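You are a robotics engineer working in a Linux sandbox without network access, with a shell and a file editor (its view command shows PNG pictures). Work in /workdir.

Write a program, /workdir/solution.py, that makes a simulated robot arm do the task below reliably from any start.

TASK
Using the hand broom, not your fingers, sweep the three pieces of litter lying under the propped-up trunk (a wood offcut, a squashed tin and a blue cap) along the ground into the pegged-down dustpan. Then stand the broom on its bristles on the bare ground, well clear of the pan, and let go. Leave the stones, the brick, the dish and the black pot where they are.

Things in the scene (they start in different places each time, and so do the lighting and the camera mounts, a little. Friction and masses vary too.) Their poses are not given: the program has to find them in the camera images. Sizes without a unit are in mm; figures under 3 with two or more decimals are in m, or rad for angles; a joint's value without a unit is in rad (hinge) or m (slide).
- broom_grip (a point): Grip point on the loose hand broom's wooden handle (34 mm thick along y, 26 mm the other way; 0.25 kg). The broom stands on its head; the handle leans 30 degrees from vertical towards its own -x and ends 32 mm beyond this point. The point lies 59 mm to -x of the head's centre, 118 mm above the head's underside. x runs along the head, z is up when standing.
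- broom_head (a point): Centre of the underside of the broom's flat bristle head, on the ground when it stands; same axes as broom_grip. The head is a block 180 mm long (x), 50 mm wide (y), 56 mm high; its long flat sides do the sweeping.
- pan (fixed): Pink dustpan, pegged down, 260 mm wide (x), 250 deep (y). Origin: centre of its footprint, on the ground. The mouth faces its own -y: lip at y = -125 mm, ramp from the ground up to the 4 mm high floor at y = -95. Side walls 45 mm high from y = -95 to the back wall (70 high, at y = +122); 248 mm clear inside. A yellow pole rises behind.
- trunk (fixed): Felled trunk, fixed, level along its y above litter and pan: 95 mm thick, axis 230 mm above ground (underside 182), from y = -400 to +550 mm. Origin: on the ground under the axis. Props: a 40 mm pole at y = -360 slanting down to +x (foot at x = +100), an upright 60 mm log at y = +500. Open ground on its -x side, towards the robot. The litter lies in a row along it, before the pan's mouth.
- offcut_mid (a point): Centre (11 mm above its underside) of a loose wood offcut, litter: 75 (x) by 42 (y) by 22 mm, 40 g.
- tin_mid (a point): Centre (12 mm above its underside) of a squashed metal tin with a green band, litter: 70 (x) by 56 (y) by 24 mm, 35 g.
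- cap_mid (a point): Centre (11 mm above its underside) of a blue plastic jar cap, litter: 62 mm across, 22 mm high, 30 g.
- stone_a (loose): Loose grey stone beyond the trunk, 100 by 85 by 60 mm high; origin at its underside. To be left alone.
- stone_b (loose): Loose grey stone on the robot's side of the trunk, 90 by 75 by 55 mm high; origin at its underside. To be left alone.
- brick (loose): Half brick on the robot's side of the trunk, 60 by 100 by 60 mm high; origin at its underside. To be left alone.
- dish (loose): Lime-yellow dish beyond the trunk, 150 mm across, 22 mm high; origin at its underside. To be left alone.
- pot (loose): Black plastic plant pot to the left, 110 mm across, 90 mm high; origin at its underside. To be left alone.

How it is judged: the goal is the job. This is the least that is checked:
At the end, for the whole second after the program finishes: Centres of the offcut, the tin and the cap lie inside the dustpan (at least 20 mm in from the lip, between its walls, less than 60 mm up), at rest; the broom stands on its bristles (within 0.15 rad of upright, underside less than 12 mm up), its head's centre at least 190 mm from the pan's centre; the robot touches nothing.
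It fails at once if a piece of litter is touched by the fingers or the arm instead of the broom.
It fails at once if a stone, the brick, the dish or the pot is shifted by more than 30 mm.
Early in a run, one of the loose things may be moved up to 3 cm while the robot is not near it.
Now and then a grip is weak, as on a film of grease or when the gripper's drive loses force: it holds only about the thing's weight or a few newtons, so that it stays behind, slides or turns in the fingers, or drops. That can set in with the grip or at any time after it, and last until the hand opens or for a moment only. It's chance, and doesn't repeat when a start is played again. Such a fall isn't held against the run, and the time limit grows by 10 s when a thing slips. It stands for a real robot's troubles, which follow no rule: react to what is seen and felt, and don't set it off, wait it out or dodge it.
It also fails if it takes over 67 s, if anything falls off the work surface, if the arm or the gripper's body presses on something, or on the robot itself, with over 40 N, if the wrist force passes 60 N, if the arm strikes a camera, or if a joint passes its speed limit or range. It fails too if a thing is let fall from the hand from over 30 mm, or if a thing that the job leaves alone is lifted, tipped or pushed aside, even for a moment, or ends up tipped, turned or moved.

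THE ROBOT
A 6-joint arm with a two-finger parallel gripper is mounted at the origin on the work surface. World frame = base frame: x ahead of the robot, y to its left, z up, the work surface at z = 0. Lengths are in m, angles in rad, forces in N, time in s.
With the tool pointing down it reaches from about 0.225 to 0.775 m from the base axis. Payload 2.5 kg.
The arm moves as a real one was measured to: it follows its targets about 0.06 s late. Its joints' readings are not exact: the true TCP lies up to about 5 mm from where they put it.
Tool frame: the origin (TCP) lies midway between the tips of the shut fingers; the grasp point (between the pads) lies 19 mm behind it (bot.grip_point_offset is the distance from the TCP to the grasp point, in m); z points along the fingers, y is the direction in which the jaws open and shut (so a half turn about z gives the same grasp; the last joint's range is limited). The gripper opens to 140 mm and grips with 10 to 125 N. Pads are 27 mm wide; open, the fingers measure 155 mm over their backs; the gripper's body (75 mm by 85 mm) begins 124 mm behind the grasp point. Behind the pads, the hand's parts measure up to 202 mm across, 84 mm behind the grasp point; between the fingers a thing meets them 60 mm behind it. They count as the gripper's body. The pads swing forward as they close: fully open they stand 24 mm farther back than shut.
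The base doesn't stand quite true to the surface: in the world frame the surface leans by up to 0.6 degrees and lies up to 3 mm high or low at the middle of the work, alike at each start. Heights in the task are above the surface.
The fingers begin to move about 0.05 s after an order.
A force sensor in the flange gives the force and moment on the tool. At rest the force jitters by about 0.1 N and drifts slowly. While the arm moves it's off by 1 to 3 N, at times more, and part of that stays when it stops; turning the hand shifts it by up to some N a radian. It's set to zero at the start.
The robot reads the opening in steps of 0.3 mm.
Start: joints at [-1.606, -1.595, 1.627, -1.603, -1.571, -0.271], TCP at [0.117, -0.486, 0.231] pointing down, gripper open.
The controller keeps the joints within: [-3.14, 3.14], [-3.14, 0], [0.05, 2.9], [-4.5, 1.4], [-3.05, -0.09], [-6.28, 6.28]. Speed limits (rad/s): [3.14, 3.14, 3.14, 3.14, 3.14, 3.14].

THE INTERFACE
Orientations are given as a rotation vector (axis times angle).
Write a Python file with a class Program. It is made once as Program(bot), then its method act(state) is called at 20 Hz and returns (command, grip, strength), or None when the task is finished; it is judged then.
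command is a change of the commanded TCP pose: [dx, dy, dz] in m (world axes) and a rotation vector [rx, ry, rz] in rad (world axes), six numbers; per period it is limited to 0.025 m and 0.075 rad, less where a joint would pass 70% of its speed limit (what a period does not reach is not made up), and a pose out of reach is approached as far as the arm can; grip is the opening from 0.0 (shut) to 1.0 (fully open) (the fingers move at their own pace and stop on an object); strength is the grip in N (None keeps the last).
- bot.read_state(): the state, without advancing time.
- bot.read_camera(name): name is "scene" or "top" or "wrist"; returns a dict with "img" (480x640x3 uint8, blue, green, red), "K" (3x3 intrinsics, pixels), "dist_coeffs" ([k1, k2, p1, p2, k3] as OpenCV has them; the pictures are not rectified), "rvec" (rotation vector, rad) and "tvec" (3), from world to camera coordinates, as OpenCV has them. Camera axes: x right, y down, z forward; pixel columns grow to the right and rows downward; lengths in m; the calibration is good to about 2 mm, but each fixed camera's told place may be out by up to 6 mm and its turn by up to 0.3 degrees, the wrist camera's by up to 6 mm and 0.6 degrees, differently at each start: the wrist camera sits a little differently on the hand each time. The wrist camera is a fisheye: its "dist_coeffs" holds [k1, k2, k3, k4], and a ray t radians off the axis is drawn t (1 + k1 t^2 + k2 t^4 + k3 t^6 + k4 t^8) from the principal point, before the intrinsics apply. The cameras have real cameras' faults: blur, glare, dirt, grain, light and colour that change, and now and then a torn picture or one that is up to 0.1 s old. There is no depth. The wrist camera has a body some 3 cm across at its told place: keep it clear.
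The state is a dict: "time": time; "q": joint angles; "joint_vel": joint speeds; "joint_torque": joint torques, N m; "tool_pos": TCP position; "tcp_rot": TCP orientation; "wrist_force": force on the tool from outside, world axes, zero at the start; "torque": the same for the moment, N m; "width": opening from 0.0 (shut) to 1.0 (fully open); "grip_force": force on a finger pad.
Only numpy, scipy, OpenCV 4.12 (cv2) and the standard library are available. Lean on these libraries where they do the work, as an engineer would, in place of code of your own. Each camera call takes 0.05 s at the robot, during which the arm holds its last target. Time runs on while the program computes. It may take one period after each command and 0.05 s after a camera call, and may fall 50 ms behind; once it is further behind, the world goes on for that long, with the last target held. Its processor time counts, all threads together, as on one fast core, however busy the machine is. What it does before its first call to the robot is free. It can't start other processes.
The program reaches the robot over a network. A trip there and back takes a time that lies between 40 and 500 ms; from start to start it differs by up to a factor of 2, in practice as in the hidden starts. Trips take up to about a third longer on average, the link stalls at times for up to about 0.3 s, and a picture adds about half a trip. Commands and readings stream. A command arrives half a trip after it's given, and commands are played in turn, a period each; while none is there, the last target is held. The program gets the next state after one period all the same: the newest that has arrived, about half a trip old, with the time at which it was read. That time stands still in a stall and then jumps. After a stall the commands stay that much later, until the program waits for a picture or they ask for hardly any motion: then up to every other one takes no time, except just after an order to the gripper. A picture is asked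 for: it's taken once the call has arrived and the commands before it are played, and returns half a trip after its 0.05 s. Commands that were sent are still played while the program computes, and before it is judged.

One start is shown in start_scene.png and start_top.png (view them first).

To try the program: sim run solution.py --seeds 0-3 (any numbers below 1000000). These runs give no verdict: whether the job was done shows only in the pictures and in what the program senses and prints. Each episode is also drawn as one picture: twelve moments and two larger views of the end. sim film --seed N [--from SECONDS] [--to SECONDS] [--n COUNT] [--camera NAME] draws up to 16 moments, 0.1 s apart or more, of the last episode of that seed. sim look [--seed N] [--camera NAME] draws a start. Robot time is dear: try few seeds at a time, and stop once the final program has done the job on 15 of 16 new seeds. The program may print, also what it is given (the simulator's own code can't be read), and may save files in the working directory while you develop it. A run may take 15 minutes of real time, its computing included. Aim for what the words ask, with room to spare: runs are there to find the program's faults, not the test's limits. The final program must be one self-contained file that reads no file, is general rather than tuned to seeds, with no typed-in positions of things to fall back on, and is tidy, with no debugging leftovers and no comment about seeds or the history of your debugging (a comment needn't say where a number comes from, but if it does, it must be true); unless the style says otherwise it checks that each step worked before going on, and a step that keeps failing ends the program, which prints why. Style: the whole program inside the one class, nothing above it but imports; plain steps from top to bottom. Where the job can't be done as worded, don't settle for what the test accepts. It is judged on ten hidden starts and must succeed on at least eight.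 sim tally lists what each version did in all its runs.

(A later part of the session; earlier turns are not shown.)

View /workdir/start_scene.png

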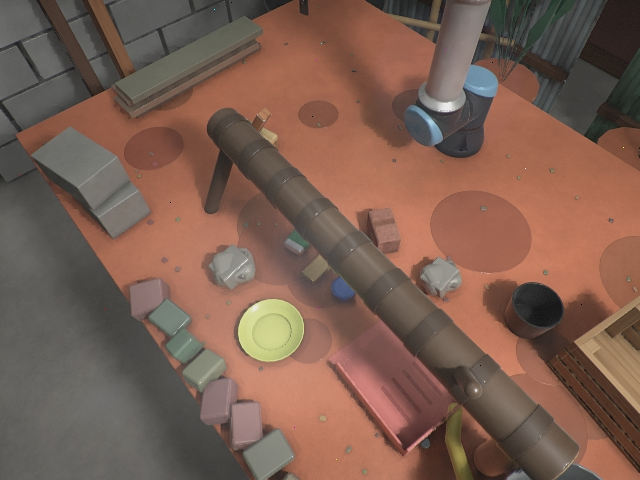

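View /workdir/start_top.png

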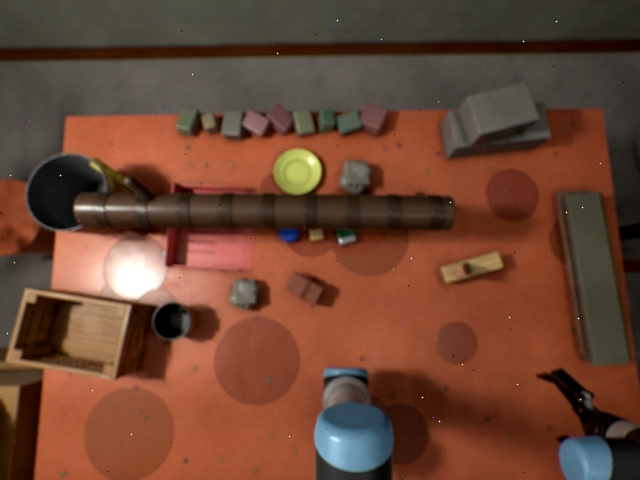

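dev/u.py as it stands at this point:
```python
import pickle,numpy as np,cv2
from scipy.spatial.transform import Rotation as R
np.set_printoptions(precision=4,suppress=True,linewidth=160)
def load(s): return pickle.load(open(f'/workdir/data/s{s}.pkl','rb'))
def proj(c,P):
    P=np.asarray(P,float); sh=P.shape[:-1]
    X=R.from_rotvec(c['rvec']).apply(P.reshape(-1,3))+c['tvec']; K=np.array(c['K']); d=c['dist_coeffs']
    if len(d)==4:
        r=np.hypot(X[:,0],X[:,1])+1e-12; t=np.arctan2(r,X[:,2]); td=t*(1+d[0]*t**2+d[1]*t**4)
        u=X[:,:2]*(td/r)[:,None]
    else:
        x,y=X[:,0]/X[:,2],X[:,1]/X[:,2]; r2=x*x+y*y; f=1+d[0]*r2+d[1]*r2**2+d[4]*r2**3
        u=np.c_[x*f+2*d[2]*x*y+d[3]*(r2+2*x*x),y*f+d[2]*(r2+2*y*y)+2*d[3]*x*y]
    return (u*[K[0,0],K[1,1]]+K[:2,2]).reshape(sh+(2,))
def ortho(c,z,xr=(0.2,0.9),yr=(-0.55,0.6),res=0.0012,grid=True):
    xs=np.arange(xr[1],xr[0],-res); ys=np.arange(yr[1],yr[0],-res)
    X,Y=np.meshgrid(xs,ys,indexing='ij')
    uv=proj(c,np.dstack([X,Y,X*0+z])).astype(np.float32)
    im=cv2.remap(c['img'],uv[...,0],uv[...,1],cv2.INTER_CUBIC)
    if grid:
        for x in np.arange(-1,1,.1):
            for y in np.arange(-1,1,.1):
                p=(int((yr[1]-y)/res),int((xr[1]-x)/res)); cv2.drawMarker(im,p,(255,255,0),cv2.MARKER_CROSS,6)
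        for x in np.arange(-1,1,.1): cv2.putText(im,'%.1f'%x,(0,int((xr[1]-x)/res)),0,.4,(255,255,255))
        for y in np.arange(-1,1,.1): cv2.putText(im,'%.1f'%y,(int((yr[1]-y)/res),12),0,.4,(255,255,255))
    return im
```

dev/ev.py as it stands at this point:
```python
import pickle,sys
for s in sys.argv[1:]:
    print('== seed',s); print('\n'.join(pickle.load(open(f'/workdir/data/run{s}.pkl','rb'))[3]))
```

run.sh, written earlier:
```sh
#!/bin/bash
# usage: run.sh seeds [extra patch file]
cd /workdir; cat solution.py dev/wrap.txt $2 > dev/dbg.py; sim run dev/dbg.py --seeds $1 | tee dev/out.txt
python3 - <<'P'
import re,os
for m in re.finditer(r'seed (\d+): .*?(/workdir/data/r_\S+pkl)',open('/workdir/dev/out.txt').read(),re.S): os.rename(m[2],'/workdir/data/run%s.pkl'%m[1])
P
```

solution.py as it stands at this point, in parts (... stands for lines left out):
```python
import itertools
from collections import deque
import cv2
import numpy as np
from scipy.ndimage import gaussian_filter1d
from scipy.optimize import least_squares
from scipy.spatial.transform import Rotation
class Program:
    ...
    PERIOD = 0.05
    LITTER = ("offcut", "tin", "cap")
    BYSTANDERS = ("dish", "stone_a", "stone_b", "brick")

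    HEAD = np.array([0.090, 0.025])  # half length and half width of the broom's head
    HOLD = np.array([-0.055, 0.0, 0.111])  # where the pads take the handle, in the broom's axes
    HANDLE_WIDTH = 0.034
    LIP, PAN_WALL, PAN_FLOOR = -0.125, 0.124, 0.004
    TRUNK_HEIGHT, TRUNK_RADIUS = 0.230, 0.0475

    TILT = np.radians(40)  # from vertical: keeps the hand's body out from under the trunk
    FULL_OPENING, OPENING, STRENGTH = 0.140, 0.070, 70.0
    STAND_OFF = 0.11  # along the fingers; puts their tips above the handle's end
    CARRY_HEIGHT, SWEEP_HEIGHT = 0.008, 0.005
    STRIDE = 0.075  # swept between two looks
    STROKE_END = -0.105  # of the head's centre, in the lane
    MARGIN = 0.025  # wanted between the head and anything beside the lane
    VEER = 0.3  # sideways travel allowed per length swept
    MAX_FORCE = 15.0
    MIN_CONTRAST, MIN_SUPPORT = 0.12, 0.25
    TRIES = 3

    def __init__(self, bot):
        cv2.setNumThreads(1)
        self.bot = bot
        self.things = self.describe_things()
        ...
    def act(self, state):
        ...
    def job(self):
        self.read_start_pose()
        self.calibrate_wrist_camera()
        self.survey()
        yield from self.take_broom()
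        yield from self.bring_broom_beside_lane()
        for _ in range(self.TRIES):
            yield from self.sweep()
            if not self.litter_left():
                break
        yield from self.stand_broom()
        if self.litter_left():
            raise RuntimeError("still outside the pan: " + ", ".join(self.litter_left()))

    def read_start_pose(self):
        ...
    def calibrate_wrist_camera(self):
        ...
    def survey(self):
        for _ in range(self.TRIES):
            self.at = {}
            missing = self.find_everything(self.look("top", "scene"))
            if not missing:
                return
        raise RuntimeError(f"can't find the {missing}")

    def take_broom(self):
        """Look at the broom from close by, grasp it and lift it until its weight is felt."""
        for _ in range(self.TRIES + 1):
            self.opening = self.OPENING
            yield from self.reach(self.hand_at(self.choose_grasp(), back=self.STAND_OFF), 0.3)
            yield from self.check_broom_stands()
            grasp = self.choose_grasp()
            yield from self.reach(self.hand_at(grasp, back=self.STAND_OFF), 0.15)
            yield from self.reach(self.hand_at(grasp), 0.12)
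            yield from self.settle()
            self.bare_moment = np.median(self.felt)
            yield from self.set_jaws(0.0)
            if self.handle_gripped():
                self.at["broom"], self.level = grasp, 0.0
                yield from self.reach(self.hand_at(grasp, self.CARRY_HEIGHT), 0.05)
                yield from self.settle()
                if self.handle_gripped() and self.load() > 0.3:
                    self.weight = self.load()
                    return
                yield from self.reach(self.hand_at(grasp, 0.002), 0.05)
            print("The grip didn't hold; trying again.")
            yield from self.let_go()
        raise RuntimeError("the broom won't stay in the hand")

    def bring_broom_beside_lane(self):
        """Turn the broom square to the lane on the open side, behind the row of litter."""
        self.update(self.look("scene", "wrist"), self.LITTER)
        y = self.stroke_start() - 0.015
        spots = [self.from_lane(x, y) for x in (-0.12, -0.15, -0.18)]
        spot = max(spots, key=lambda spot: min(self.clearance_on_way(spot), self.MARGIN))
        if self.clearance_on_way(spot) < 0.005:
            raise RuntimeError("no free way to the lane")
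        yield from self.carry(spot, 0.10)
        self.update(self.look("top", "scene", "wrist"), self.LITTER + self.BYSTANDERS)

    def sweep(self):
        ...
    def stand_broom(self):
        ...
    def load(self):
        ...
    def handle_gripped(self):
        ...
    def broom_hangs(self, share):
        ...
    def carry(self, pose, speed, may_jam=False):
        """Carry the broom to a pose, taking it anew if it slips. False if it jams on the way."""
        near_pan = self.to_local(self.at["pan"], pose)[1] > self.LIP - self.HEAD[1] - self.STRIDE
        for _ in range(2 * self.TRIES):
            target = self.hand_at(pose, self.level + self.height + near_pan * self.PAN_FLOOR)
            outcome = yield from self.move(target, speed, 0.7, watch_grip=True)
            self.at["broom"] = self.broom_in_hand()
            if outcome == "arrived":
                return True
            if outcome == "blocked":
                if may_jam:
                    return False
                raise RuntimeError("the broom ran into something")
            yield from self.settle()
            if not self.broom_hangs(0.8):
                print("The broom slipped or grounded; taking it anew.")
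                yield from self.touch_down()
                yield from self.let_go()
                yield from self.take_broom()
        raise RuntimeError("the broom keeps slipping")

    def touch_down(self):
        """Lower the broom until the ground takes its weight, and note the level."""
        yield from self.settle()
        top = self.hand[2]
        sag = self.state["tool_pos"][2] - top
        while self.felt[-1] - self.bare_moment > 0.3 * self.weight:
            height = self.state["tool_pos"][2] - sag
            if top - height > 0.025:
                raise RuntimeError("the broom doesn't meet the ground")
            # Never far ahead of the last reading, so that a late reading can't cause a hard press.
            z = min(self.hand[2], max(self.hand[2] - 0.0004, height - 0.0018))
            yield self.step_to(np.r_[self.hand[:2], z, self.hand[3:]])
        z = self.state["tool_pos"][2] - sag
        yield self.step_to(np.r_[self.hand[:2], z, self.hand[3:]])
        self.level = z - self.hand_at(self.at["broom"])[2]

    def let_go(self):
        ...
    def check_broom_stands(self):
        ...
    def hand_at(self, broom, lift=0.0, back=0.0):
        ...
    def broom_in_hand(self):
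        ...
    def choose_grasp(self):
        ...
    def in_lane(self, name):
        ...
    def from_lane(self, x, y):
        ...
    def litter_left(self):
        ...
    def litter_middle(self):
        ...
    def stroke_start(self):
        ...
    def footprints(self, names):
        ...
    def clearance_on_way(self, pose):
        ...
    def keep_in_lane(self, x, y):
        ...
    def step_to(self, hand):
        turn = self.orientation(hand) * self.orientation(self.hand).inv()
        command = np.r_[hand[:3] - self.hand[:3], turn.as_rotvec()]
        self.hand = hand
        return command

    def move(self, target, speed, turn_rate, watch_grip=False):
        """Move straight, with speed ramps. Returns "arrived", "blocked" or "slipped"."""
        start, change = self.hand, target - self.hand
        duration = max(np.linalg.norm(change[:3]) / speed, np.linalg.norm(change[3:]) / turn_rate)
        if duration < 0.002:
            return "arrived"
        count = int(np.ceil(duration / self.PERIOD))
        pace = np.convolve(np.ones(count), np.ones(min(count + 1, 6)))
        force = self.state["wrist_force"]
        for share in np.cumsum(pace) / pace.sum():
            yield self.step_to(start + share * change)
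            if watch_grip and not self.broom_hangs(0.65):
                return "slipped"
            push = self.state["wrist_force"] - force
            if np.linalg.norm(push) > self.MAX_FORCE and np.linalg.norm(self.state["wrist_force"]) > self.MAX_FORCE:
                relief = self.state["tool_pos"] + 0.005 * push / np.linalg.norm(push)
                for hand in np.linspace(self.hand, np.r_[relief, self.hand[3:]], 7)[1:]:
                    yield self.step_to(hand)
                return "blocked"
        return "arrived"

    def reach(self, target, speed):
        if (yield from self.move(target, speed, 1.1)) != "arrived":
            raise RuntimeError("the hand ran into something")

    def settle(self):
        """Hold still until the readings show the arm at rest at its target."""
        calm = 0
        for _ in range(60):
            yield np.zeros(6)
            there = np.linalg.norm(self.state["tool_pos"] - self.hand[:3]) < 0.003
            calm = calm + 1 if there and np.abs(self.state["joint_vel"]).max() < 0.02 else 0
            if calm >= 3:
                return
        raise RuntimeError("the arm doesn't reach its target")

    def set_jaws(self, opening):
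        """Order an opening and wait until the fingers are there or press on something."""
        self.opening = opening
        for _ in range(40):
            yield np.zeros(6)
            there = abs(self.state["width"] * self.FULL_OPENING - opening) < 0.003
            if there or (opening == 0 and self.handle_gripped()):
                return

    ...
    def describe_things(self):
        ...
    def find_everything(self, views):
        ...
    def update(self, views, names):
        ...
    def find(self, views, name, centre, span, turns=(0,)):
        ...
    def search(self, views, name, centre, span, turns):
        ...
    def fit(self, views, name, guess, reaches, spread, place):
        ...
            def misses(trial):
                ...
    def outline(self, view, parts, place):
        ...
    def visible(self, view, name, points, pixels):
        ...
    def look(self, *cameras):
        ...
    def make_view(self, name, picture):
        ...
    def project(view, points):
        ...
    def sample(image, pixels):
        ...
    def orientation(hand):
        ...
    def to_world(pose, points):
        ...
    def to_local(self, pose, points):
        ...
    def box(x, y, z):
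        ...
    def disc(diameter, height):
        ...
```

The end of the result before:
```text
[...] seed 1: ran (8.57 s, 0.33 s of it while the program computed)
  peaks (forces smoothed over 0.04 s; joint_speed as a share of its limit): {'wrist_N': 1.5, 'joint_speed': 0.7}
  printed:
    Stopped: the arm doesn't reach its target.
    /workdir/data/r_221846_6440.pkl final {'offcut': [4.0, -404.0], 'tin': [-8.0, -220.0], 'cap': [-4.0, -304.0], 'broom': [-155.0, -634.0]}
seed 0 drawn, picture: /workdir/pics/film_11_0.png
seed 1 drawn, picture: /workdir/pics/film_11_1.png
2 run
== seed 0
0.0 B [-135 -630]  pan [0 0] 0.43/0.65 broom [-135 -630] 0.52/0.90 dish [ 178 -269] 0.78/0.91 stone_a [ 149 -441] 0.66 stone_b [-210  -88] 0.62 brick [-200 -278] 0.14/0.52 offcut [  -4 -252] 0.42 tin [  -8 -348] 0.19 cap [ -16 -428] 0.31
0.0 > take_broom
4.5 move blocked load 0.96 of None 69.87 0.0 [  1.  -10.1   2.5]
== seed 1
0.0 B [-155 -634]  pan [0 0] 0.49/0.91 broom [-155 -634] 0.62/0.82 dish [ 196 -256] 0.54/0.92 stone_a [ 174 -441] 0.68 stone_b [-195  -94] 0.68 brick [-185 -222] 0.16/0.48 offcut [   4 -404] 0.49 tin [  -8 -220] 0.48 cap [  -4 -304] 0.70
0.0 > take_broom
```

```bash
cd /workdir/dev; python3 - <<'E'
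from u import *
for s in (0,1):
    log=pickle.load(open(f'../data/run{s}.pkl','rb'))[0]
    for t,st,h,w,b in log[:90:3]:
        print('%.2f'%st['time'],(1000*(st['tool_pos']-h[:3])).round(1),st['q'].round(2),st['joint_vel'].round(2),st['wrist_force'].round(1))
E
```

```text
0.00 [-0.9 -0.8  0.2] [-1.61 -1.59  1.63 -1.6  -1.57 -0.27] [ 0. -0. -0. -0. -0. -0.] [0. 0. 0.]
1.35 [-8.6 -8.1  1.5] [-1.61 -1.59  1.63 -1.6  -1.57 -0.27] [ 0.  0.  0. -0. -0. -0.] [ 0.2 -0.4  0.2]
1.51 [-21.5 -20.4   3.8] [-1.6  -1.59  1.63 -1.6  -1.57 -0.25] [ 0.07  0.01 -0.02  0.08 -0.02  0.39] [ 0.1  0.3 -0.9]
1.62 [-30.9 -29.3   5.5] [-1.59 -1.59  1.62 -1.58 -1.57 -0.17] [ 0.16  0.03 -0.04  0.18 -0.01  0.9 ] [0.  0.9 0.9]
1.81 [-31.  -29.6   5.6] [-1.56 -1.59  1.62 -1.54 -1.57  0.01] [ 0.08  0.02 -0.02  0.11  0.02  0.57] [ 0.2 -0.8 -0.1]
1.93 [-36.5 -34.7   6.5] [-1.54 -1.58  1.61 -1.52 -1.56  0.13] [ 0.13  0.02 -0.01  0.23  0.13  1.16] [ 3.7 -0.2 -0.1]
2.10 [-33.9 -32.3   6. ] [-1.53 -1.58  1.62 -1.49 -1.53  0.33] [ 0.07 -0.03  0.06  0.17  0.22  1.11] [ 2.3 -1.6  1.3]
2.25 [-33.9 -32.3   6. ] [-1.52 -1.59  1.63 -1.47 -1.49  0.49] [ 0.03 -0.09  0.14  0.09  0.28  1.07] [ 3.9 -2.5  2.1]
2.39 [-34.8 -33.1   6.2] [-1.52 -1.61  1.66 -1.46 -1.45  0.64] [-0.   -0.16  0.22  0.01  0.32  1.03] [ 3.5 -4.   0.1]
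2.55 [-34.  -32.3   6. ] [-1.52 -1.64  1.7  -1.46 -1.4   0.8 ] [-0.03 -0.24  0.31 -0.08  0.35  1.  ] [ 4.9 -4.5  1.2]
2.68 [-35.7 -33.9   6.3] [-1.53 -1.68  1.75 -1.48 -1.35  0.94] [-0.04 -0.3   0.4  -0.16  0.37  0.99] [ 4.5 -5.6  0.2]
2.83 [-36.6 -34.8   6.5] [-1.53 -1.73  1.81 -1.51 -1.3   1.08] [-0.04 -0.38  0.47 -0.25  0.37  1.01] [ 4.6 -5.9  2.4]
2.98 [-36.6 -34.8   6.5] [-1.54 -1.79  1.88 -1.55 -1.24  1.24] [-0.03 -0.46  0.54 -0.35  0.35  1.06] [ 5.4 -7.3  1.8]
3.16 [-33.1 -31.5   5.9] [-1.54 -1.88  1.99 -1.63 -1.18  1.44] [ 0.02 -0.54  0.6  -0.47  0.3   1.16] [ 4.  -8.9  1.2]
3.31 [-33.2 -31.6   5.9] [-1.53 -1.97  2.08 -1.71 -1.14  1.62] [ 0.11 -0.59  0.63 -0.59  0.23  1.29] [  5.3 -11.3   1.7]
3.44 [-34.9 -33.2   6.2] [-1.51 -2.05  2.17 -1.79 -1.12  1.81] [ 0.23 -0.6   0.63 -0.71  0.11  1.46] [  3.1 -10.5   4.1]
3.60 [-34.7 -32.9   6.1] [-1.46 -2.14  2.26 -1.92 -1.12  2.04] [ 0.41 -0.5   0.55 -0.84 -0.1   1.57] [  1.4 -12.3   1. ]
3.74 [-35.9 -34.1   6.2] [-1.37 -2.2   2.34 -2.06 -1.15  2.3 ] [ 0.76 -0.37  0.52 -1.09 -0.43  1.94] [  1.1 -12.3   2.7]
3.89 [-36.  -34.1   6.1] [-1.23 -2.23  2.41 -2.23 -1.25  2.61] [ 1.17 -0.03  0.38 -1.24 -0.93  2.14] [  1.7 -12.1   2.1]
4.03 [-32.7 -30.9   5.5] [-1.05 -2.21  2.44 -2.4  -1.41  2.9 ] [ 1.51  0.36  0.18 -1.15 -1.36  2.19] [ -0.4 -10.9   3.7]
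4.21 [-8.6 -6.4  1. ] [-0.76 -2.1   2.45 -2.57 -1.69  3.3 ] [ 1.57  0.76 -0.12 -0.64 -1.61  2.07] [  1.3 -12.4   3.9]
4.36 [14.1 17.5 -3.3] [-0.58 -2.01  2.42 -2.61 -1.88  3.53] [ 0.76  0.48 -0.17 -0.1  -0.82  1.07] [ -0.9 -11.8   2.2]
0.00 [-0.9 -1.   0.2] [-1.61 -1.59  1.63 -1.6  -1.57 -0.27] [-0.  0. -0. -0.  0.  0.] [0. 0. 0.]
1.34 [-9.1 -9.9  1.6] [-1.61 -1.59  1.63 -1.6  -1.57 -0.27] [ 0. -0. -0. -0. -0.  0.] [-0.  -0.   0.2]
1.47 [-23.9 -25.9   4.2] [-1.6  -1.59  1.63 -1.6  -1.57 -0.26] [ 0.03  0.   -0.    0.03 -0.    0.14] [ 0.   0.4 -0.8]
1.64 [-32.7 -35.4   5.7] [-1.59 -1.59  1.63 -1.58 -1.57 -0.17] [ 0.12  0.   -0.01  0.14 -0.01  0.66] [-1.9  1.5 -0.3]
1.77 [-37.1 -40.2   6.4] [-1.56 -1.59  1.62 -1.55 -1.57 -0.03] [ 0.2   0.   -0.01  0.27  0.05  1.24] [-2.   0.4 -0.5]
1.94 [-35.2 -38.2   6.1] [-1.54 -1.6   1.63 -1.51 -1.55  0.17] [ 0.13 -0.03  0.03  0.23  0.15  1.18] [ 0.9  1.1 -0.7]
2.08 [-37.  -40.2   6.4] [-1.52 -1.6   1.63 -1.48 -1.53  0.33] [ 0.08 -0.07  0.09  0.18  0.23  1.13] [-0.9 -0.8 -0.9]
2.24 [-35.2 -38.2   6.1] [-1.51 -1.62  1.66 -1.46 -1.49  0.51] [ 0.04 -0.13  0.18  0.09  0.29  1.07] [-0.9  0.1 -1.5]
2.39 [-35.2 -38.2   6.1] [-1.51 -1.64  1.69 -1.45 -1.44  0.67] [ 0.   -0.21  0.27  0.    0.34  1.03] [-2.6 -0.5  0.3]
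2.48 [-41.7 -45.2   7.2] [-1.51 -1.66  1.72 -1.45 -1.41  0.76] [-0.01 -0.26  0.32 -0.05  0.36  1.01] [-3.6 -0.8 -1.6]
2.69 [-35.3 -38.2   6.1] [-1.51 -1.73  1.8  -1.48 -1.33  0.97] [-0.03 -0.37  0.45 -0.18  0.38  1.01] [-5.4 -1.2 -0.3]
2.83 [-37.1 -40.2   6.4] [-1.52 -1.78  1.86 -1.51 -1.28  1.11] [-0.03 -0.45  0.52 -0.25  0.38  1.03] [-6.5 -0.6 -0.6]
2.99 [-35.3 -38.3   6.1] [-1.52 -1.87  1.95 -1.56 -1.22  1.29] [-0.   -0.54  0.58 -0.35  0.36  1.1 ] [-8.1 -0.2 -2.3]
3.14 [-35.3 -38.3   6.1] [-1.52 -1.95  2.05 -1.62 -1.16  1.46] [ 0.06 -0.62  0.62 -0.46  0.31  1.2 ] [-7.8  1.6 -1.7]
3.29 [-35.3 -38.3   6.1] [-1.5  -2.05  2.14 -1.7  -1.12  1.65] [ 0.16 -0.67  0.64 -0.58  0.21  1.37] [-7.5  2.9 -3.3]
3.43 [-36.3 -39.3   6.3] [-1.47 -2.15  2.23 -1.79 -1.1   1.86] [ 0.31 -0.63  0.58 -0.66  0.07  1.43] [-6.5  5.4 -2. ]
3.59 [-36.3 -39.4   6.2] [-1.39 -2.24  2.32 -1.92 -1.11  2.12] [ 0.65 -0.55  0.58 -1.   -0.23  1.9 ] [-8.7  3.6 -5. ]
3.73 [-37.4 -40.5   6.3] [-1.27 -2.3   2.4  -2.08 -1.18  2.42] [ 1.07 -0.24  0.48 -1.25 -0.67  2.17] [-7.6  5.3 -3.7]
3.88 [-36.6 -39.4   5.9] [-1.09 -2.3   2.45 -2.26 -1.31  2.73] [ 1.44  0.2   0.29 -1.26 -1.15  2.19] [-9.1  6.1 -4.5]
4.03 [-27.2 -29.1   4.1] [-0.85 -2.24  2.48 -2.44 -1.51  3.06] [ 1.71  0.64  0.05 -1.05 -1.57  2.19] [-10.7   6.4  -4.2]
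4.19 [-11.  -11.5   1.1] [-0.59 -2.11  2.46 -2.57 -1.77  3.39] [ 1.21  0.67 -0.15 -0.39 -1.2   1.53] [-7.1  7.2 -4. ]
4.33 [-3.7 -3.6 -0.1] [-0.48 -2.05  2.45 -2.59 -1.88  3.53] [ 0.36  0.23 -0.07 -0.06 -0.37  0.48] [-7.4  7.9 -3.1]
4.47 [-3.  -3.  -0.1] [-0.47 -2.04  2.44 -2.59 -1.89  3.55] [-0.01  0.    0.   -0.   -0.01  0.  ] [-7.9  7.1 -4. ]
4.63 [-3.1 -3.3  0.1] [-0.47 -2.04  2.44 -2.59 -1.89  3.55] [-0.   -0.01 -0.   -0.   -0.   -0.  ] [-7.4  7.4 -4.2]
4.79 [-3.1 -3.3  0.1] [-0.47 -2.04  2.44 -2.59 -1.89  3.55] [-0. -0. -0. -0.  0.  0.] [-7.8  7.4 -3.9]
4.94 [-3.1 -3.3  0.1] [-0.47 -2.04  2.44 -2.59 -1.89  3.55] [ 0. -0.  0. -0. -0.  0.] [-7.2  7.5 -4. ]
5.08 [-3.1 -3.3  0.1] [-0.47 -2.04  2.44 -2.59 -1.89  3.55] [-0. -0. -0.  0.  0. -0.] [-7.7  7.4 -4. ]
5.21 [-3.1 -3.3  0.1] [-0.47 -2.04  2.44 -2.59 -1.89  3.55] [ 0. -0.  0. -0.  0. -0.] [-7.6  7.1 -3.9]
5.38 [-3.1 -3.3  0.1] [-0.47 -2.04  2.44 -2.59 -1.89  3.55] [-0. -0.  0.  0.  0. -0.] [-7.7  7.4 -3.6]
5.53 [-3.1 -3.3  0.1] [-0.47 -2.04  2.44 -2.59 -1.89  3.55] [-0. -0.  0.  0.  0. -0.] [-7.5  7.2 -4. ]
```

```bash
cd /workdir/dev; cat > kin.py <<'E'
from u import *
D=[.1625,0,0,.1333,.0997,.0996];A=[0,-.425,-.3922,0,0,0];AL=[np.pi/2,0,0,np.pi/2,-np.pi/2,0]
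def chain(q):
    T=np.diag([-1.,-1,1,1]);out=[T]
    for t,d,a,al in zip(q,D,A,AL):
        c,s,ca,sa=np.cos(t),np.sin(t),np.cos(al),np.sin(al)
        T=T@np.array([[c,-s*ca,s*sa,a*c],[s,c*ca,-c*sa,a*s],[0,sa,ca,d],[0,0,0,1]]);out.append(T)
    return out
st=load(0)['state'];Tt=np.eye(4);Tt[:3,:3]=R.from_rotvec(st['tcp_rot']).as_matrix();Tt[:3,3]=st['tool_pos']
TOOL=np.linalg.inv(chain(st['q'])[-1])@Tt
def ik(q,h):
    Rt=R.from_euler('ZY',[h[3],np.pi-h[4]])
    for i in range(4):
        C=chain(q);T=C[-1]@TOOL
        e=np.r_[h[:3]-T[:3,3],(Rt*R.from_matrix(T[:3,:3]).inv()).as_rotvec()]
        J=np.array([np.r_[np.cross(c[:3,2],T[:3,3]-c[:3,3]),c[:3,2]] for c in C[:6]]).T
        q=q+np.linalg.solve(J,e)
    return q
def seg(q,a,b,v,w):
    d=b-a;n=int(np.ceil(max(np.linalg.norm(d[:3])/v,np.linalg.norm(d[3:])/w)/.05));p=np.convolve(np.ones(n),np.ones(min(n+1,6)))
    Q=[q]
    for s in np.cumsum(p)/p.sum(): Q.append(ik(Q[-1],a+s*d))
    return np.array(Q)
if __name__=='__main__':
    print(TOOL)
    for s in (0,1,):
        st1=pickle.load(open(f'../data/run{s}.pkl','rb'))[0][-1][1]; print(R.from_rotvec(st1['tcp_rot']).inv().apply(st1['torque']),(chain(st1['q'])[-1]@TOOL)[:3,3]-st1['tool_pos'])
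    import sys,itertools; sys.path.insert(0,'..'); from solution import Program
    class B: grip_point_offset=.0188
    p=Program(B()); p.state=st; p.read_start_pose(); h0=p.hand
    for bx,by,yaw in itertools.product((.41,.5),(-.24,-.44),(-90,-65,-45)):
        b=np.array([bx,by,np.radians(yaw)]); pre=p.hand_at(b,back=.11); g=p.hand_at(b)
        mid=np.r_[h0[:2]+.85*(pre[:2]-h0[:2]),h0[2],pre[3]+.25,0.1]
        res=[];q=st['q']
        path=[(h0,mid,.3,1.3),(mid,pre,.3,.8),(pre,g,.12,1)]
        for ty in(-.27,-.1):
            S=p.hand_at(np.array([.41,ty,0]),.008); path2=[(g,S,.1,.7),(S,S+[.15,0,0,0,0],.1,.7),(S+[.15,0,0,0,0],p.hand_at(np.array([.56,ty,0]),back=.11),.15,1)]
            q=st['q'];r=''
            for a,c,v,w in path+path2:
                Q=seg(q,a,c,v,w);q=Q[-1]
                r+=' |%.1fs v%.2f r%.2f q3 %.2f'%(len(Q)*.05,abs(np.diff(Q,axis=0)).max()/.05,min(np.hypot(*chain(x)[5][:2,3]) for x in Q),Q[:,2].max())
            print(bx,by,yaw,r)
E
python3 kin.py
```

```text
[[ 0.      1.      0.     -0.0006]
 [-1.      0.     -0.     -0.0003]
 [-0.     -0.      1.      0.2438]
 [ 0.      0.      0.      1.    ]]
[-0.1835  1.0039 -0.0982] [-0.0012 -0.0004 -0.0005]
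[ 0.0012  1.3221 -0.0687] [-0.0012 -0.0005 -0.0005]
0.41 -0.24 -90  |2.8s v1.84 r0.37 q3 1.91 |1.2s v1.09 r0.37 q3 2.11 |1.2s v0.48 r0.41 q3 2.29 |2.6s v1.36 r0.23 q3 2.70 |1.8s v0.49 r0.31 q3 2.48 |1.0s v0.70 r0.35 q3 2.31
0.41 -0.24 -90  |2.8s v1.84 r0.37 q3 1.91 |1.2s v1.09 r0.37 q3 2.11 |1.2s v0.48 r0.41 q3 2.29 |2.6s v1.64 r0.17 q3 2.78 |1.8s v1.36 r0.18 q3 2.69 |1.0s v0.92 r0.25 q3 2.53
0.41 -0.24 -65  |2.4s v1.89 r0.34 q3 1.96 |1.2s v1.03 r0.27 q3 2.45 |1.2s v0.54 r0.28 q3 2.57 |2.0s v1.36 r0.23 q3 2.72 |1.8s v0.49 r0.31 q3 2.48 |1.0s v0.70 r0.35 q3 2.31
0.41 -0.24 -65  |2.4s v1.89 r0.34 q3 1.96 |1.2s v1.03 r0.27 q3 2.45 |1.2s v0.54 r0.28 q3 2.57 |2.0s v1.51 r0.17 q3 2.78 |1.8s v1.36 r0.18 q3 2.69 |1.0s v0.92 r0.25 q3 2.53
0.41 -0.24 -45  |2.1s v1.82 r0.33 q3 1.98 |1.2s v1.00 r0.17 q3 2.60 |1.2s v0.72 r0.17 q3 2.72 |1.5s v1.39 r0.22 q3 2.74 |1.8s v0.49 r0.31 q3 2.48 |1.0s v0.70 r0.35 q3 2.31
0.41 -0.24 -45  |2.1s v1.82 r0.33 q3 1.98 |1.2s v1.00 r0.17 q3 2.60 |1.2s v0.72 r0.17 q3 2.72 |1.5s v1.41 r0.17 q3 2.77 |1.8s v1.36 r0.18 q3 2.69 |1.0s v0.92 r0.25 q3 2.53
0.41 -0.44 -90  |2.8s v1.62 r0.47 q3 1.73 |1.2s v0.98 r0.42 q3 2.14 |1.2s v0.39 r0.42 q3 2.20 |2.6s v1.17 r0.28 q3 2.61 |1.8s v0.49 r0.31 q3 2.48 |1.0s v0.70 r0.35 q3 2.31
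0.41 -0.44 -90  |2.8s v1.62 r0.47 q3 1.73 |1.2s v0.98 r0.42 q3 2.14 |1.2s v0.39 r0.42 q3 2.20 |3.4s v1.08 r0.18 q3 2.75 |1.8s v1.36 r0.18 q3 2.69 |1.0s v0.92 r0.25 q3 2.53
0.41 -0.44 -65  |2.4s v1.61 r0.45 q3 1.76 |1.2s v1.34 r0.30 q3 2.41 |1.2s v0.41 r0.30 q3 2.43 |2.0s v1.11 r0.29 q3 2.58 |1.8s v0.49 r0.31 q3 2.48 |1.0s v0.70 r0.35 q3 2.31
0.41 -0.44 -65  |2.4s v1.61 r0.45 q3 1.76 |1.2s v1.34 r0.30 q3 2.41 |1.2s v0.41 r0.30 q3 2.43 |3.4s v0.79 r0.18 q3 2.72 |1.8s v1.36 r0.18 q3 2.69 |1.0s v0.92 r0.25 q3 2.53
0.41 -0.44 -45  |2.1s v1.55 r0.45 q3 1.76 |1.2s v1.17 r0.27 q3 2.47 |1.2s v0.56 r0.27 q3 2.49 |1.8s v0.83 r0.30 q3 2.54 |1.8s v0.49 r0.31 q3 2.48 |1.0s v0.70 r0.35 q3 2.31
0.41 -0.44 -45  |2.1s v1.55 r0.45 q3 1.76 |1.2s v1.17 r0.27 q3 2.47 |1.2s v0.56 r0.27 q3 2.49 |3.5s v0.57 r0.18 q3 2.69 |1.8s v1.36 r0.18 q3 2.69 |1.0s v0.92 r0.25 q3 2.53
0.5 -0.24 -90  |2.8s v1.81 r0.42 q3 1.82 |1.2s v0.95 r0.45 q3 1.91 |1.2s v0.41 r0.50 q3 2.05 |2.6s v1.47 r0.26 q3 2.65 |1.8s v0.49 r0.31 q3 2.48 |1.0s v0.70 r0.35 q3 2.31
0.5 -0.24 -90  |2.8s v1.81 r0.42 q3 1.82 |1.2s v0.95 r0.45 q3 1.91 |1.2s v0.41 r0.50 q3 2.05 |2.6s v1.91 r0.18 q3 2.76 |1.8s v1.36 r0.18 q3 2.69 |1.0s v0.92 r0.25 q3 2.53
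0.5 -0.24 -65  |2.4s v1.89 r0.40 q3 1.86 |1.2s v0.99 r0.35 q3 2.27 |1.2s v0.43 r0.36 q3 2.35 |2.0s v1.51 r0.26 q3 2.65 |1.8s v0.49 r0.31 q3 2.48 |1.0s v0.70 r0.35 q3 2.31
0.5 -0.24 -65  |2.4s v1.89 r0.40 q3 1.86 |1.2s v0.99 r0.35 q3 2.27 |1.2s v0.43 r0.36 q3 2.35 |2.0s v1.97 r0.18 q3 2.75 |1.8s v1.36 r0.18 q3 2.69 |1.0s v0.92 r0.25 q3 2.53
0.5 -0.24 -45  |2.1s v1.87 r0.39 q3 1.88 |1.2s v1.33 r0.26 q3 2.48 |1.2s v0.47 r0.26 q3 2.52 |1.5s v1.52 r0.26 q3 2.64 |1.8s v0.49 r0.31 q3 2.48 |1.0s v0.70 r0.35 q3 2.31
0.5 -0.24 -45  |2.1s v1.87 r0.39 q3 1.88 |1.2s v1.33 r0.26 q3 2.48 |1.2s v0.47 r0.26 q3 2.52 |1.9s v1.61 r0.18 q3 2.73 |1.8s v1.36 r0.18 q3 2.69 |1.0s v0.92 r0.25 q3 2.53
0.5 -0.44 -90  |2.8s v1.63 r0.50 q3 1.64 |1.2s v0.96 r0.50 q3 1.92 |1.2s v0.34 r0.51 q3 1.97 |2.6s v1.32 r0.29 q3 2.57 |1.8s v0.49 r0.31 q3 2.48 |1.0s v0.70 r0.35 q3 2.31
0.5 -0.44 -90  |2.8s v1.63 r0.50 q3 1.64 |1.2s v0.96 r0.50 q3 1.92 |1.2s v0.34 r0.51 q3 1.97 |3.6s v1.25 r0.18 q3 2.73 |1.8s v1.36 r0.18 q3 2.69 |1.0s v0.92 r0.25 q3 2.53
0.5 -0.44 -65  |2.4s v1.65 r0.49 q3 1.66 |1.2s v1.29 r0.38 q3 2.24 |1.2s v0.32 r0.38 q3 2.24 |2.1s v1.24 r0.30 q3 2.54 |1.8s v0.49 r0.31 q3 2.48 |1.0s v0.70 r0.35 q3 2.31
0.5 -0.44 -65  |2.4s v1.65 r0.49 q3 1.66 |1.2s v1.29 r0.38 q3 2.24 |1.2s v0.32 r0.38 q3 2.24 |3.6s v1.01 r0.18 q3 2.71 |1.8s v1.36 r0.18 q3 2.69 |1.0s v0.92 r0.25 q3 2.53
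0.5 -0.44 -45  |2.1s v1.62 r0.50 q3 1.65 |1.2s v1.43 r0.33 q3 2.35 |1.2s v0.39 r0.33 q3 2.35 |2.1s v0.89 r0.31 q3 2.50 |1.8s v0.49 r0.31 q3 2.48 |1.0s v0.70 r0.35 q3 2.31
0.5 -0.44 -45  |2.1s v1.62 r0.50 q3 1.65 |1.2s v1.43 r0.33 q3 2.35 |1.2s v0.39 r0.33 q3 2.35 |3.6s v0.85 r0.18 q3 2.69 |1.8s v1.36 r0.18 q3 2.69 |1.0s v0.92 r0.25 q3 2.53
```

```bash
cd /workdir; python3 - <<'E'
s=open('solution.py').read()
def rep(a,b):
    global s
    assert s.count(a)==1,a
    s=s.replace(a,b)
rep("np.radians(40)","np.radians(35)")
rep("""        yield from self.take_broom()
        yield from self.bring""","""        yield from self.swing_to_broom()
        yield from self.take_broom()
        yield from self.bring""")
rep('''    def take_broom(self):''','''    def swing_to_broom(self):
        """Turn the hand while it still points down: tilted, its wrist would swing near the base."""
        target = self.hand_at(self.choose_grasp(), back=self.STAND_OFF)
        x, y = self.hand[:2] + 0.85 * (target[:2] - self.hand[:2])
        yield from self.reach(np.array([x, y, self.hand[2], target[3], 0.0]), 0.3, 1.2)

    def take_broom(self):''')
rep("""        target = self.hand_at(self.choose_grasp(), back=self.STAND_OFF)
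""","""        self.opening = self.OPENING
        target = self.hand_at(self.choose_grasp(), back=self.STAND_OFF)
""")
rep("""            self.opening = self.OPENING
            yield from self.reach(self.hand_at(self.choose_grasp(), back=self.STAND_OFF), 0.3)""","""            yield from self.reach(self.hand_at(self.choose_grasp(), back=self.STAND_OFF), 0.2)""")
rep("(-0.12, -0.15, -0.18)","(-0.09, -0.12, -0.15)")
rep("self.move(target, speed, 0.7, watch_grip=True)","self.move(target, speed, self.TURN_RATE, watch_grip=True)")
rep("    MAX_FORCE = 15.0\n","    TURN_RATE = 0.65\n    MAX_FORCE = 12.0\n")
rep("""            push = self.state["wrist_force"] - force
            if np.linalg.norm(push) > self.MAX_FORCE and np.linalg.norm(self.state["wrist_force"]) > self.MAX_FORCE:
""","""            push = self.state["wrist_force"] - force
            force = force + 0.05 * push  # follows the sensor's offset, which shifts as the hand turns
            if np.linalg.norm(push) > self.MAX_FORCE:
""")
rep("""    def reach(self, target, speed):
        if (yield from self.move(target, speed, 1.1)) != "arrived":""","""    def reach(self, target, speed, turn_rate=TURN_RATE):
        if (yield from self.move(target, speed, turn_rate)) != "arrived":""")
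rep("""        turn = self.orientation(hand) * self.orientation(self.hand).inv()
        command = np.r_[hand[:3] - self.hand[:3], turn.as_rotvec()]
        self.hand = hand
        return command
""","""        command = self.change_to(hand, self.hand[:3], self.orientation(self.hand))
        self.hand = hand
        return command

    def change_to(self, hand, position, orientation):
        return np.r_[hand[:3] - position, (self.orientation(hand) * orientation.inv()).as_rotvec()]
""")
rep(s[s.index('        """Hold still until the readings'):s.index('    def set_jaws')],'''        """Hold still until the arm rests at its target, making up what the controller cut off."""
        calm, since = 0, self.state["time"]
        for _ in range(100):
            yield np.zeros(6)
            calm = calm + 1 if np.abs(self.state["joint_vel"]).max() < 0.02 else 0
            short = self.change_to(self.hand, self.state["tool_pos"], Rotation.from_rotvec(self.state["tcp_rot"]))
            if calm >= 3 and np.linalg.norm(short[:3]) < 0.003 and np.linalg.norm(short[3:]) < 0.01:
                return
            if calm >= 10 and self.state["time"] > since + 1.2:
                yield from itertools.repeat(short / 8, 8)
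                calm, since = 0, self.state["time"]
        raise RuntimeError("the arm doesn't reach its target")

''')
rep("""        yield self.step_to(np.r_[self.hand[:2], z, self.hand[3:]])
        self.level = z - self.hand_at(self.at["broom"])[2]
""","""        yield self.step_to(np.r_[self.hand[:2], z, self.hand[3:]])
        self.level = z - self.hand_at(self.at["broom"])[2]
        yield from self.settle()
""")
open('solution.py','w').write(s)
E
dev/run.sh 0-1; python3 dev/ev.py 0 1
```

```text
seed 0: stopped at 7.34 s: the force at the wrist passed 60 N (7.34 s, 0.35 s of it while the program computed)
  peaks (forces smoothed over 0.04 s; joint_speed as a share of its limit): {'wrist_N': 64.07, 'joint_speed': 0.48}
seed 1: ran (39.43 s, 0.42 s of it while the program computed)
  peaks (forces smoothed over 0.04 s; joint_speed as a share of its limit): {'wrist_N': 15.47, 'joint_speed': 0.49}
  printed:
    Done: the litter is in the pan and the broom stands clear of it.
    /workdir/data/r_221961_8013.pkl final {'offcut': [12.0, -48.0], 'tin': [-64.0, -28.0], 'cap': [16.0, 4.0], 'broom': [-40.0, -512.0]}
seed 0 drawn, picture: /workdir/pics/film_13_0.png
seed 1 drawn, picture: /workdir/pics/film_13_1.png
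2 run
== seed 0
0.0 B [-155 -634]  pan [0 0] 0.49/0.91 broom [-155 -634] 0.62/0.82 dish [ 196 -256] 0.54/0.92 stone_a [ 174 -441] 0.68 stone_b [-195  -94] 0.68 brick [-185 -222] 0.16/0.48 offcut [   4 -404] 0.49 tin [  -8 -220] 0.48 cap [  -4 -304] 0.70
3.8 > take_broom
5.5 broom wrist True 0.47/0.72 [28.   6.9] -0.3
9.1 weight 0.53 mount [-1.9  4.  -1.9]
9.1 > bring_broom_beside_lane
9.1 B [-136 -656]  offcut [   8 -408] 0.56 tin [ -20 -236] 0.39 cap [  -4 -312] 0.59
11.8 B [ -90 -508]  offcut [   4 -404] 0.27 tin [  -8 -224] 0.39 cap [  -4 -304] 0.58 dish [ 195 -256] 0.54/0.92 stone_a [ 174 -441] 0.68 stone_b [-195  -94] 0.67 brick [-185 -222] 0.16/0.47
11.8 > sweep
16.8 level -1.9
18.1 B [ -16 -441]  offcut [  12 -392] 0.37 tin [ -16 -232] 0.38 cap [  -4 -308] 0.54 dish [ 196 -256] 0.79/1.00 stone_a [ 174 -441] 0.65
19.8 B [  -2 -374]  offcut [  24 -328] 0.39 tin [ -20 -216] 0.36 cap [   0 -272] 0.57 dish [ 196 -256] 0.78/1.00 stone_a [ 170 -441] 0.64
21.5 B [   2 -306]  offcut [  32 -260] 0.49 tin [ -28 -156] 0.37 cap [   0 -204] 0.66 dish [ 196 -256] 0.79/1.00 stone_a [ 170 -441] 0.63
23.3 B [   2 -239]  offcut [  28 -192] 0.64 tin [ -48 -140] 0.42 cap [  16 -136] 0.63 dish [ 196 -256] 0.79/1.00 stone_a [ 170 -441] 0.63
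25.0 B [ -10 -172]  offcut [  16 -128] 0.49 tin [ -48 -112] 0.40 cap [ 20 -68] 0.64 dish [ 196 -256] 0.79/1.00 stone_a [ 170 -441] 0.63
27.1 B [  -9 -105]  offcut [ 16 -60] 0.56 tin [-44 -44] 0.51 cap [20  0] 0.63 dish [ 196 -256] 0.79/1.00 stone_a [ 170 -441] 0.63
32.9 B [ -36 -508]  offcut [ 12 -48] 0.41 tin [-64 -28] 0.34 cap [16  4] 0.48
32.9 > stand_broom
35.8 level -1.9
35.8 > let_go
37.7 broom wrist True 0.44/0.86 [-3.9 -3.9] -1.9
== seed 1
0.0 B [-155 -634]  pan [0 0] 0.49/0.91 broom [-155 -634] 0.62/0.82 dish [ 196 -256] 0.54/0.92 stone_a [ 174 -441] 0.68 stone_b [-195  -94] 0.68 brick [-185 -222] 0.16/0.48 offcut [   4 -404] 0.49 tin [  -8 -220] 0.48 cap [  -4 -304] 0.70
0.0 > take_broom
```

```bash
cd /workdir; mv data/run0.pkl data/run1.pkl; sim film --seed 0 --from 5.2 --to 7.34 --n 9 --camera wrist; cat > dev/ov.py <<'E'
from u import *; import sys; sys.path.insert(0,'/workdir'); from solution import Program
class B: grip_point_offset=.0188
def draw(p,v,img,at,names,k=4):
    im=cv2.resize(img,None,fx=k,fy=k,interpolation=cv2.INTER_CUBIC)
    for n in names:
        if n not in at: continue
        a=at[n]; q,_=p.outline(v,p.things[n][1],lambda x:p.to_world(a,x))
        for u in p.project(v,p.to_world(a,q)): cv2.circle(im,tuple(np.round(u*k+(k-1)/2).astype(int).tolist()),1,(0,255,0),-1)
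    return im
if __name__=='__main__':
    log,pics,at,ev,mount=pickle.load(open(f'/workdir/data/run{sys.argv[1]}.pkl','rb'))
    p=Program(B()); p.mount=mount; ims=[]
    for i,(t,n,c,h,st,a) in enumerate(pics):
        if n!='wrist' or i<2: continue
        nxt=next((x[5] for x in pics[i+1:] if x[4]['time']>st['time']),at) if t in('take_broom','stand_broom') else next((x[5] for x in pics[i+1:] if x[4]['time']>st['time']),at)
        v=p.make_view(n,c); nxt=dict(nxt); p.at=dict(a)
        if t in('take_broom','stand_broom'): p.find([v],'broom',a['broom'],(.06,.06),range(-24,25,8)); nxt['broom']=p.at['broom']
        else: nxt['broom']=a['broom']
        im=draw(p,v,c['img'],nxt,['broom','offcut','tin','cap','pan','dish','brick','stone_b'],2)[130*2:330*2,230*2:470*2].copy()
        cv2.putText(im,'%s %.1f'%(t[:8],st['time']),(5,20),0,.6,(255,255,0),2); ims.append(im)
    ims=ims[:16]
    while len(ims)%4: ims.append(ims[0]*0)
    cv2.imwrite('/workdir/pics/a.png',np.vstack([np.hstack(ims[i:i+4]) for i in range(0,len(ims),4)]))
E
cd dev; python3 ov.py 1
```

View /workdir/pics/film_13_0.png

View /workdir/pics/a.png

```text
picture: /workdir/pics/part_1_0.png
```

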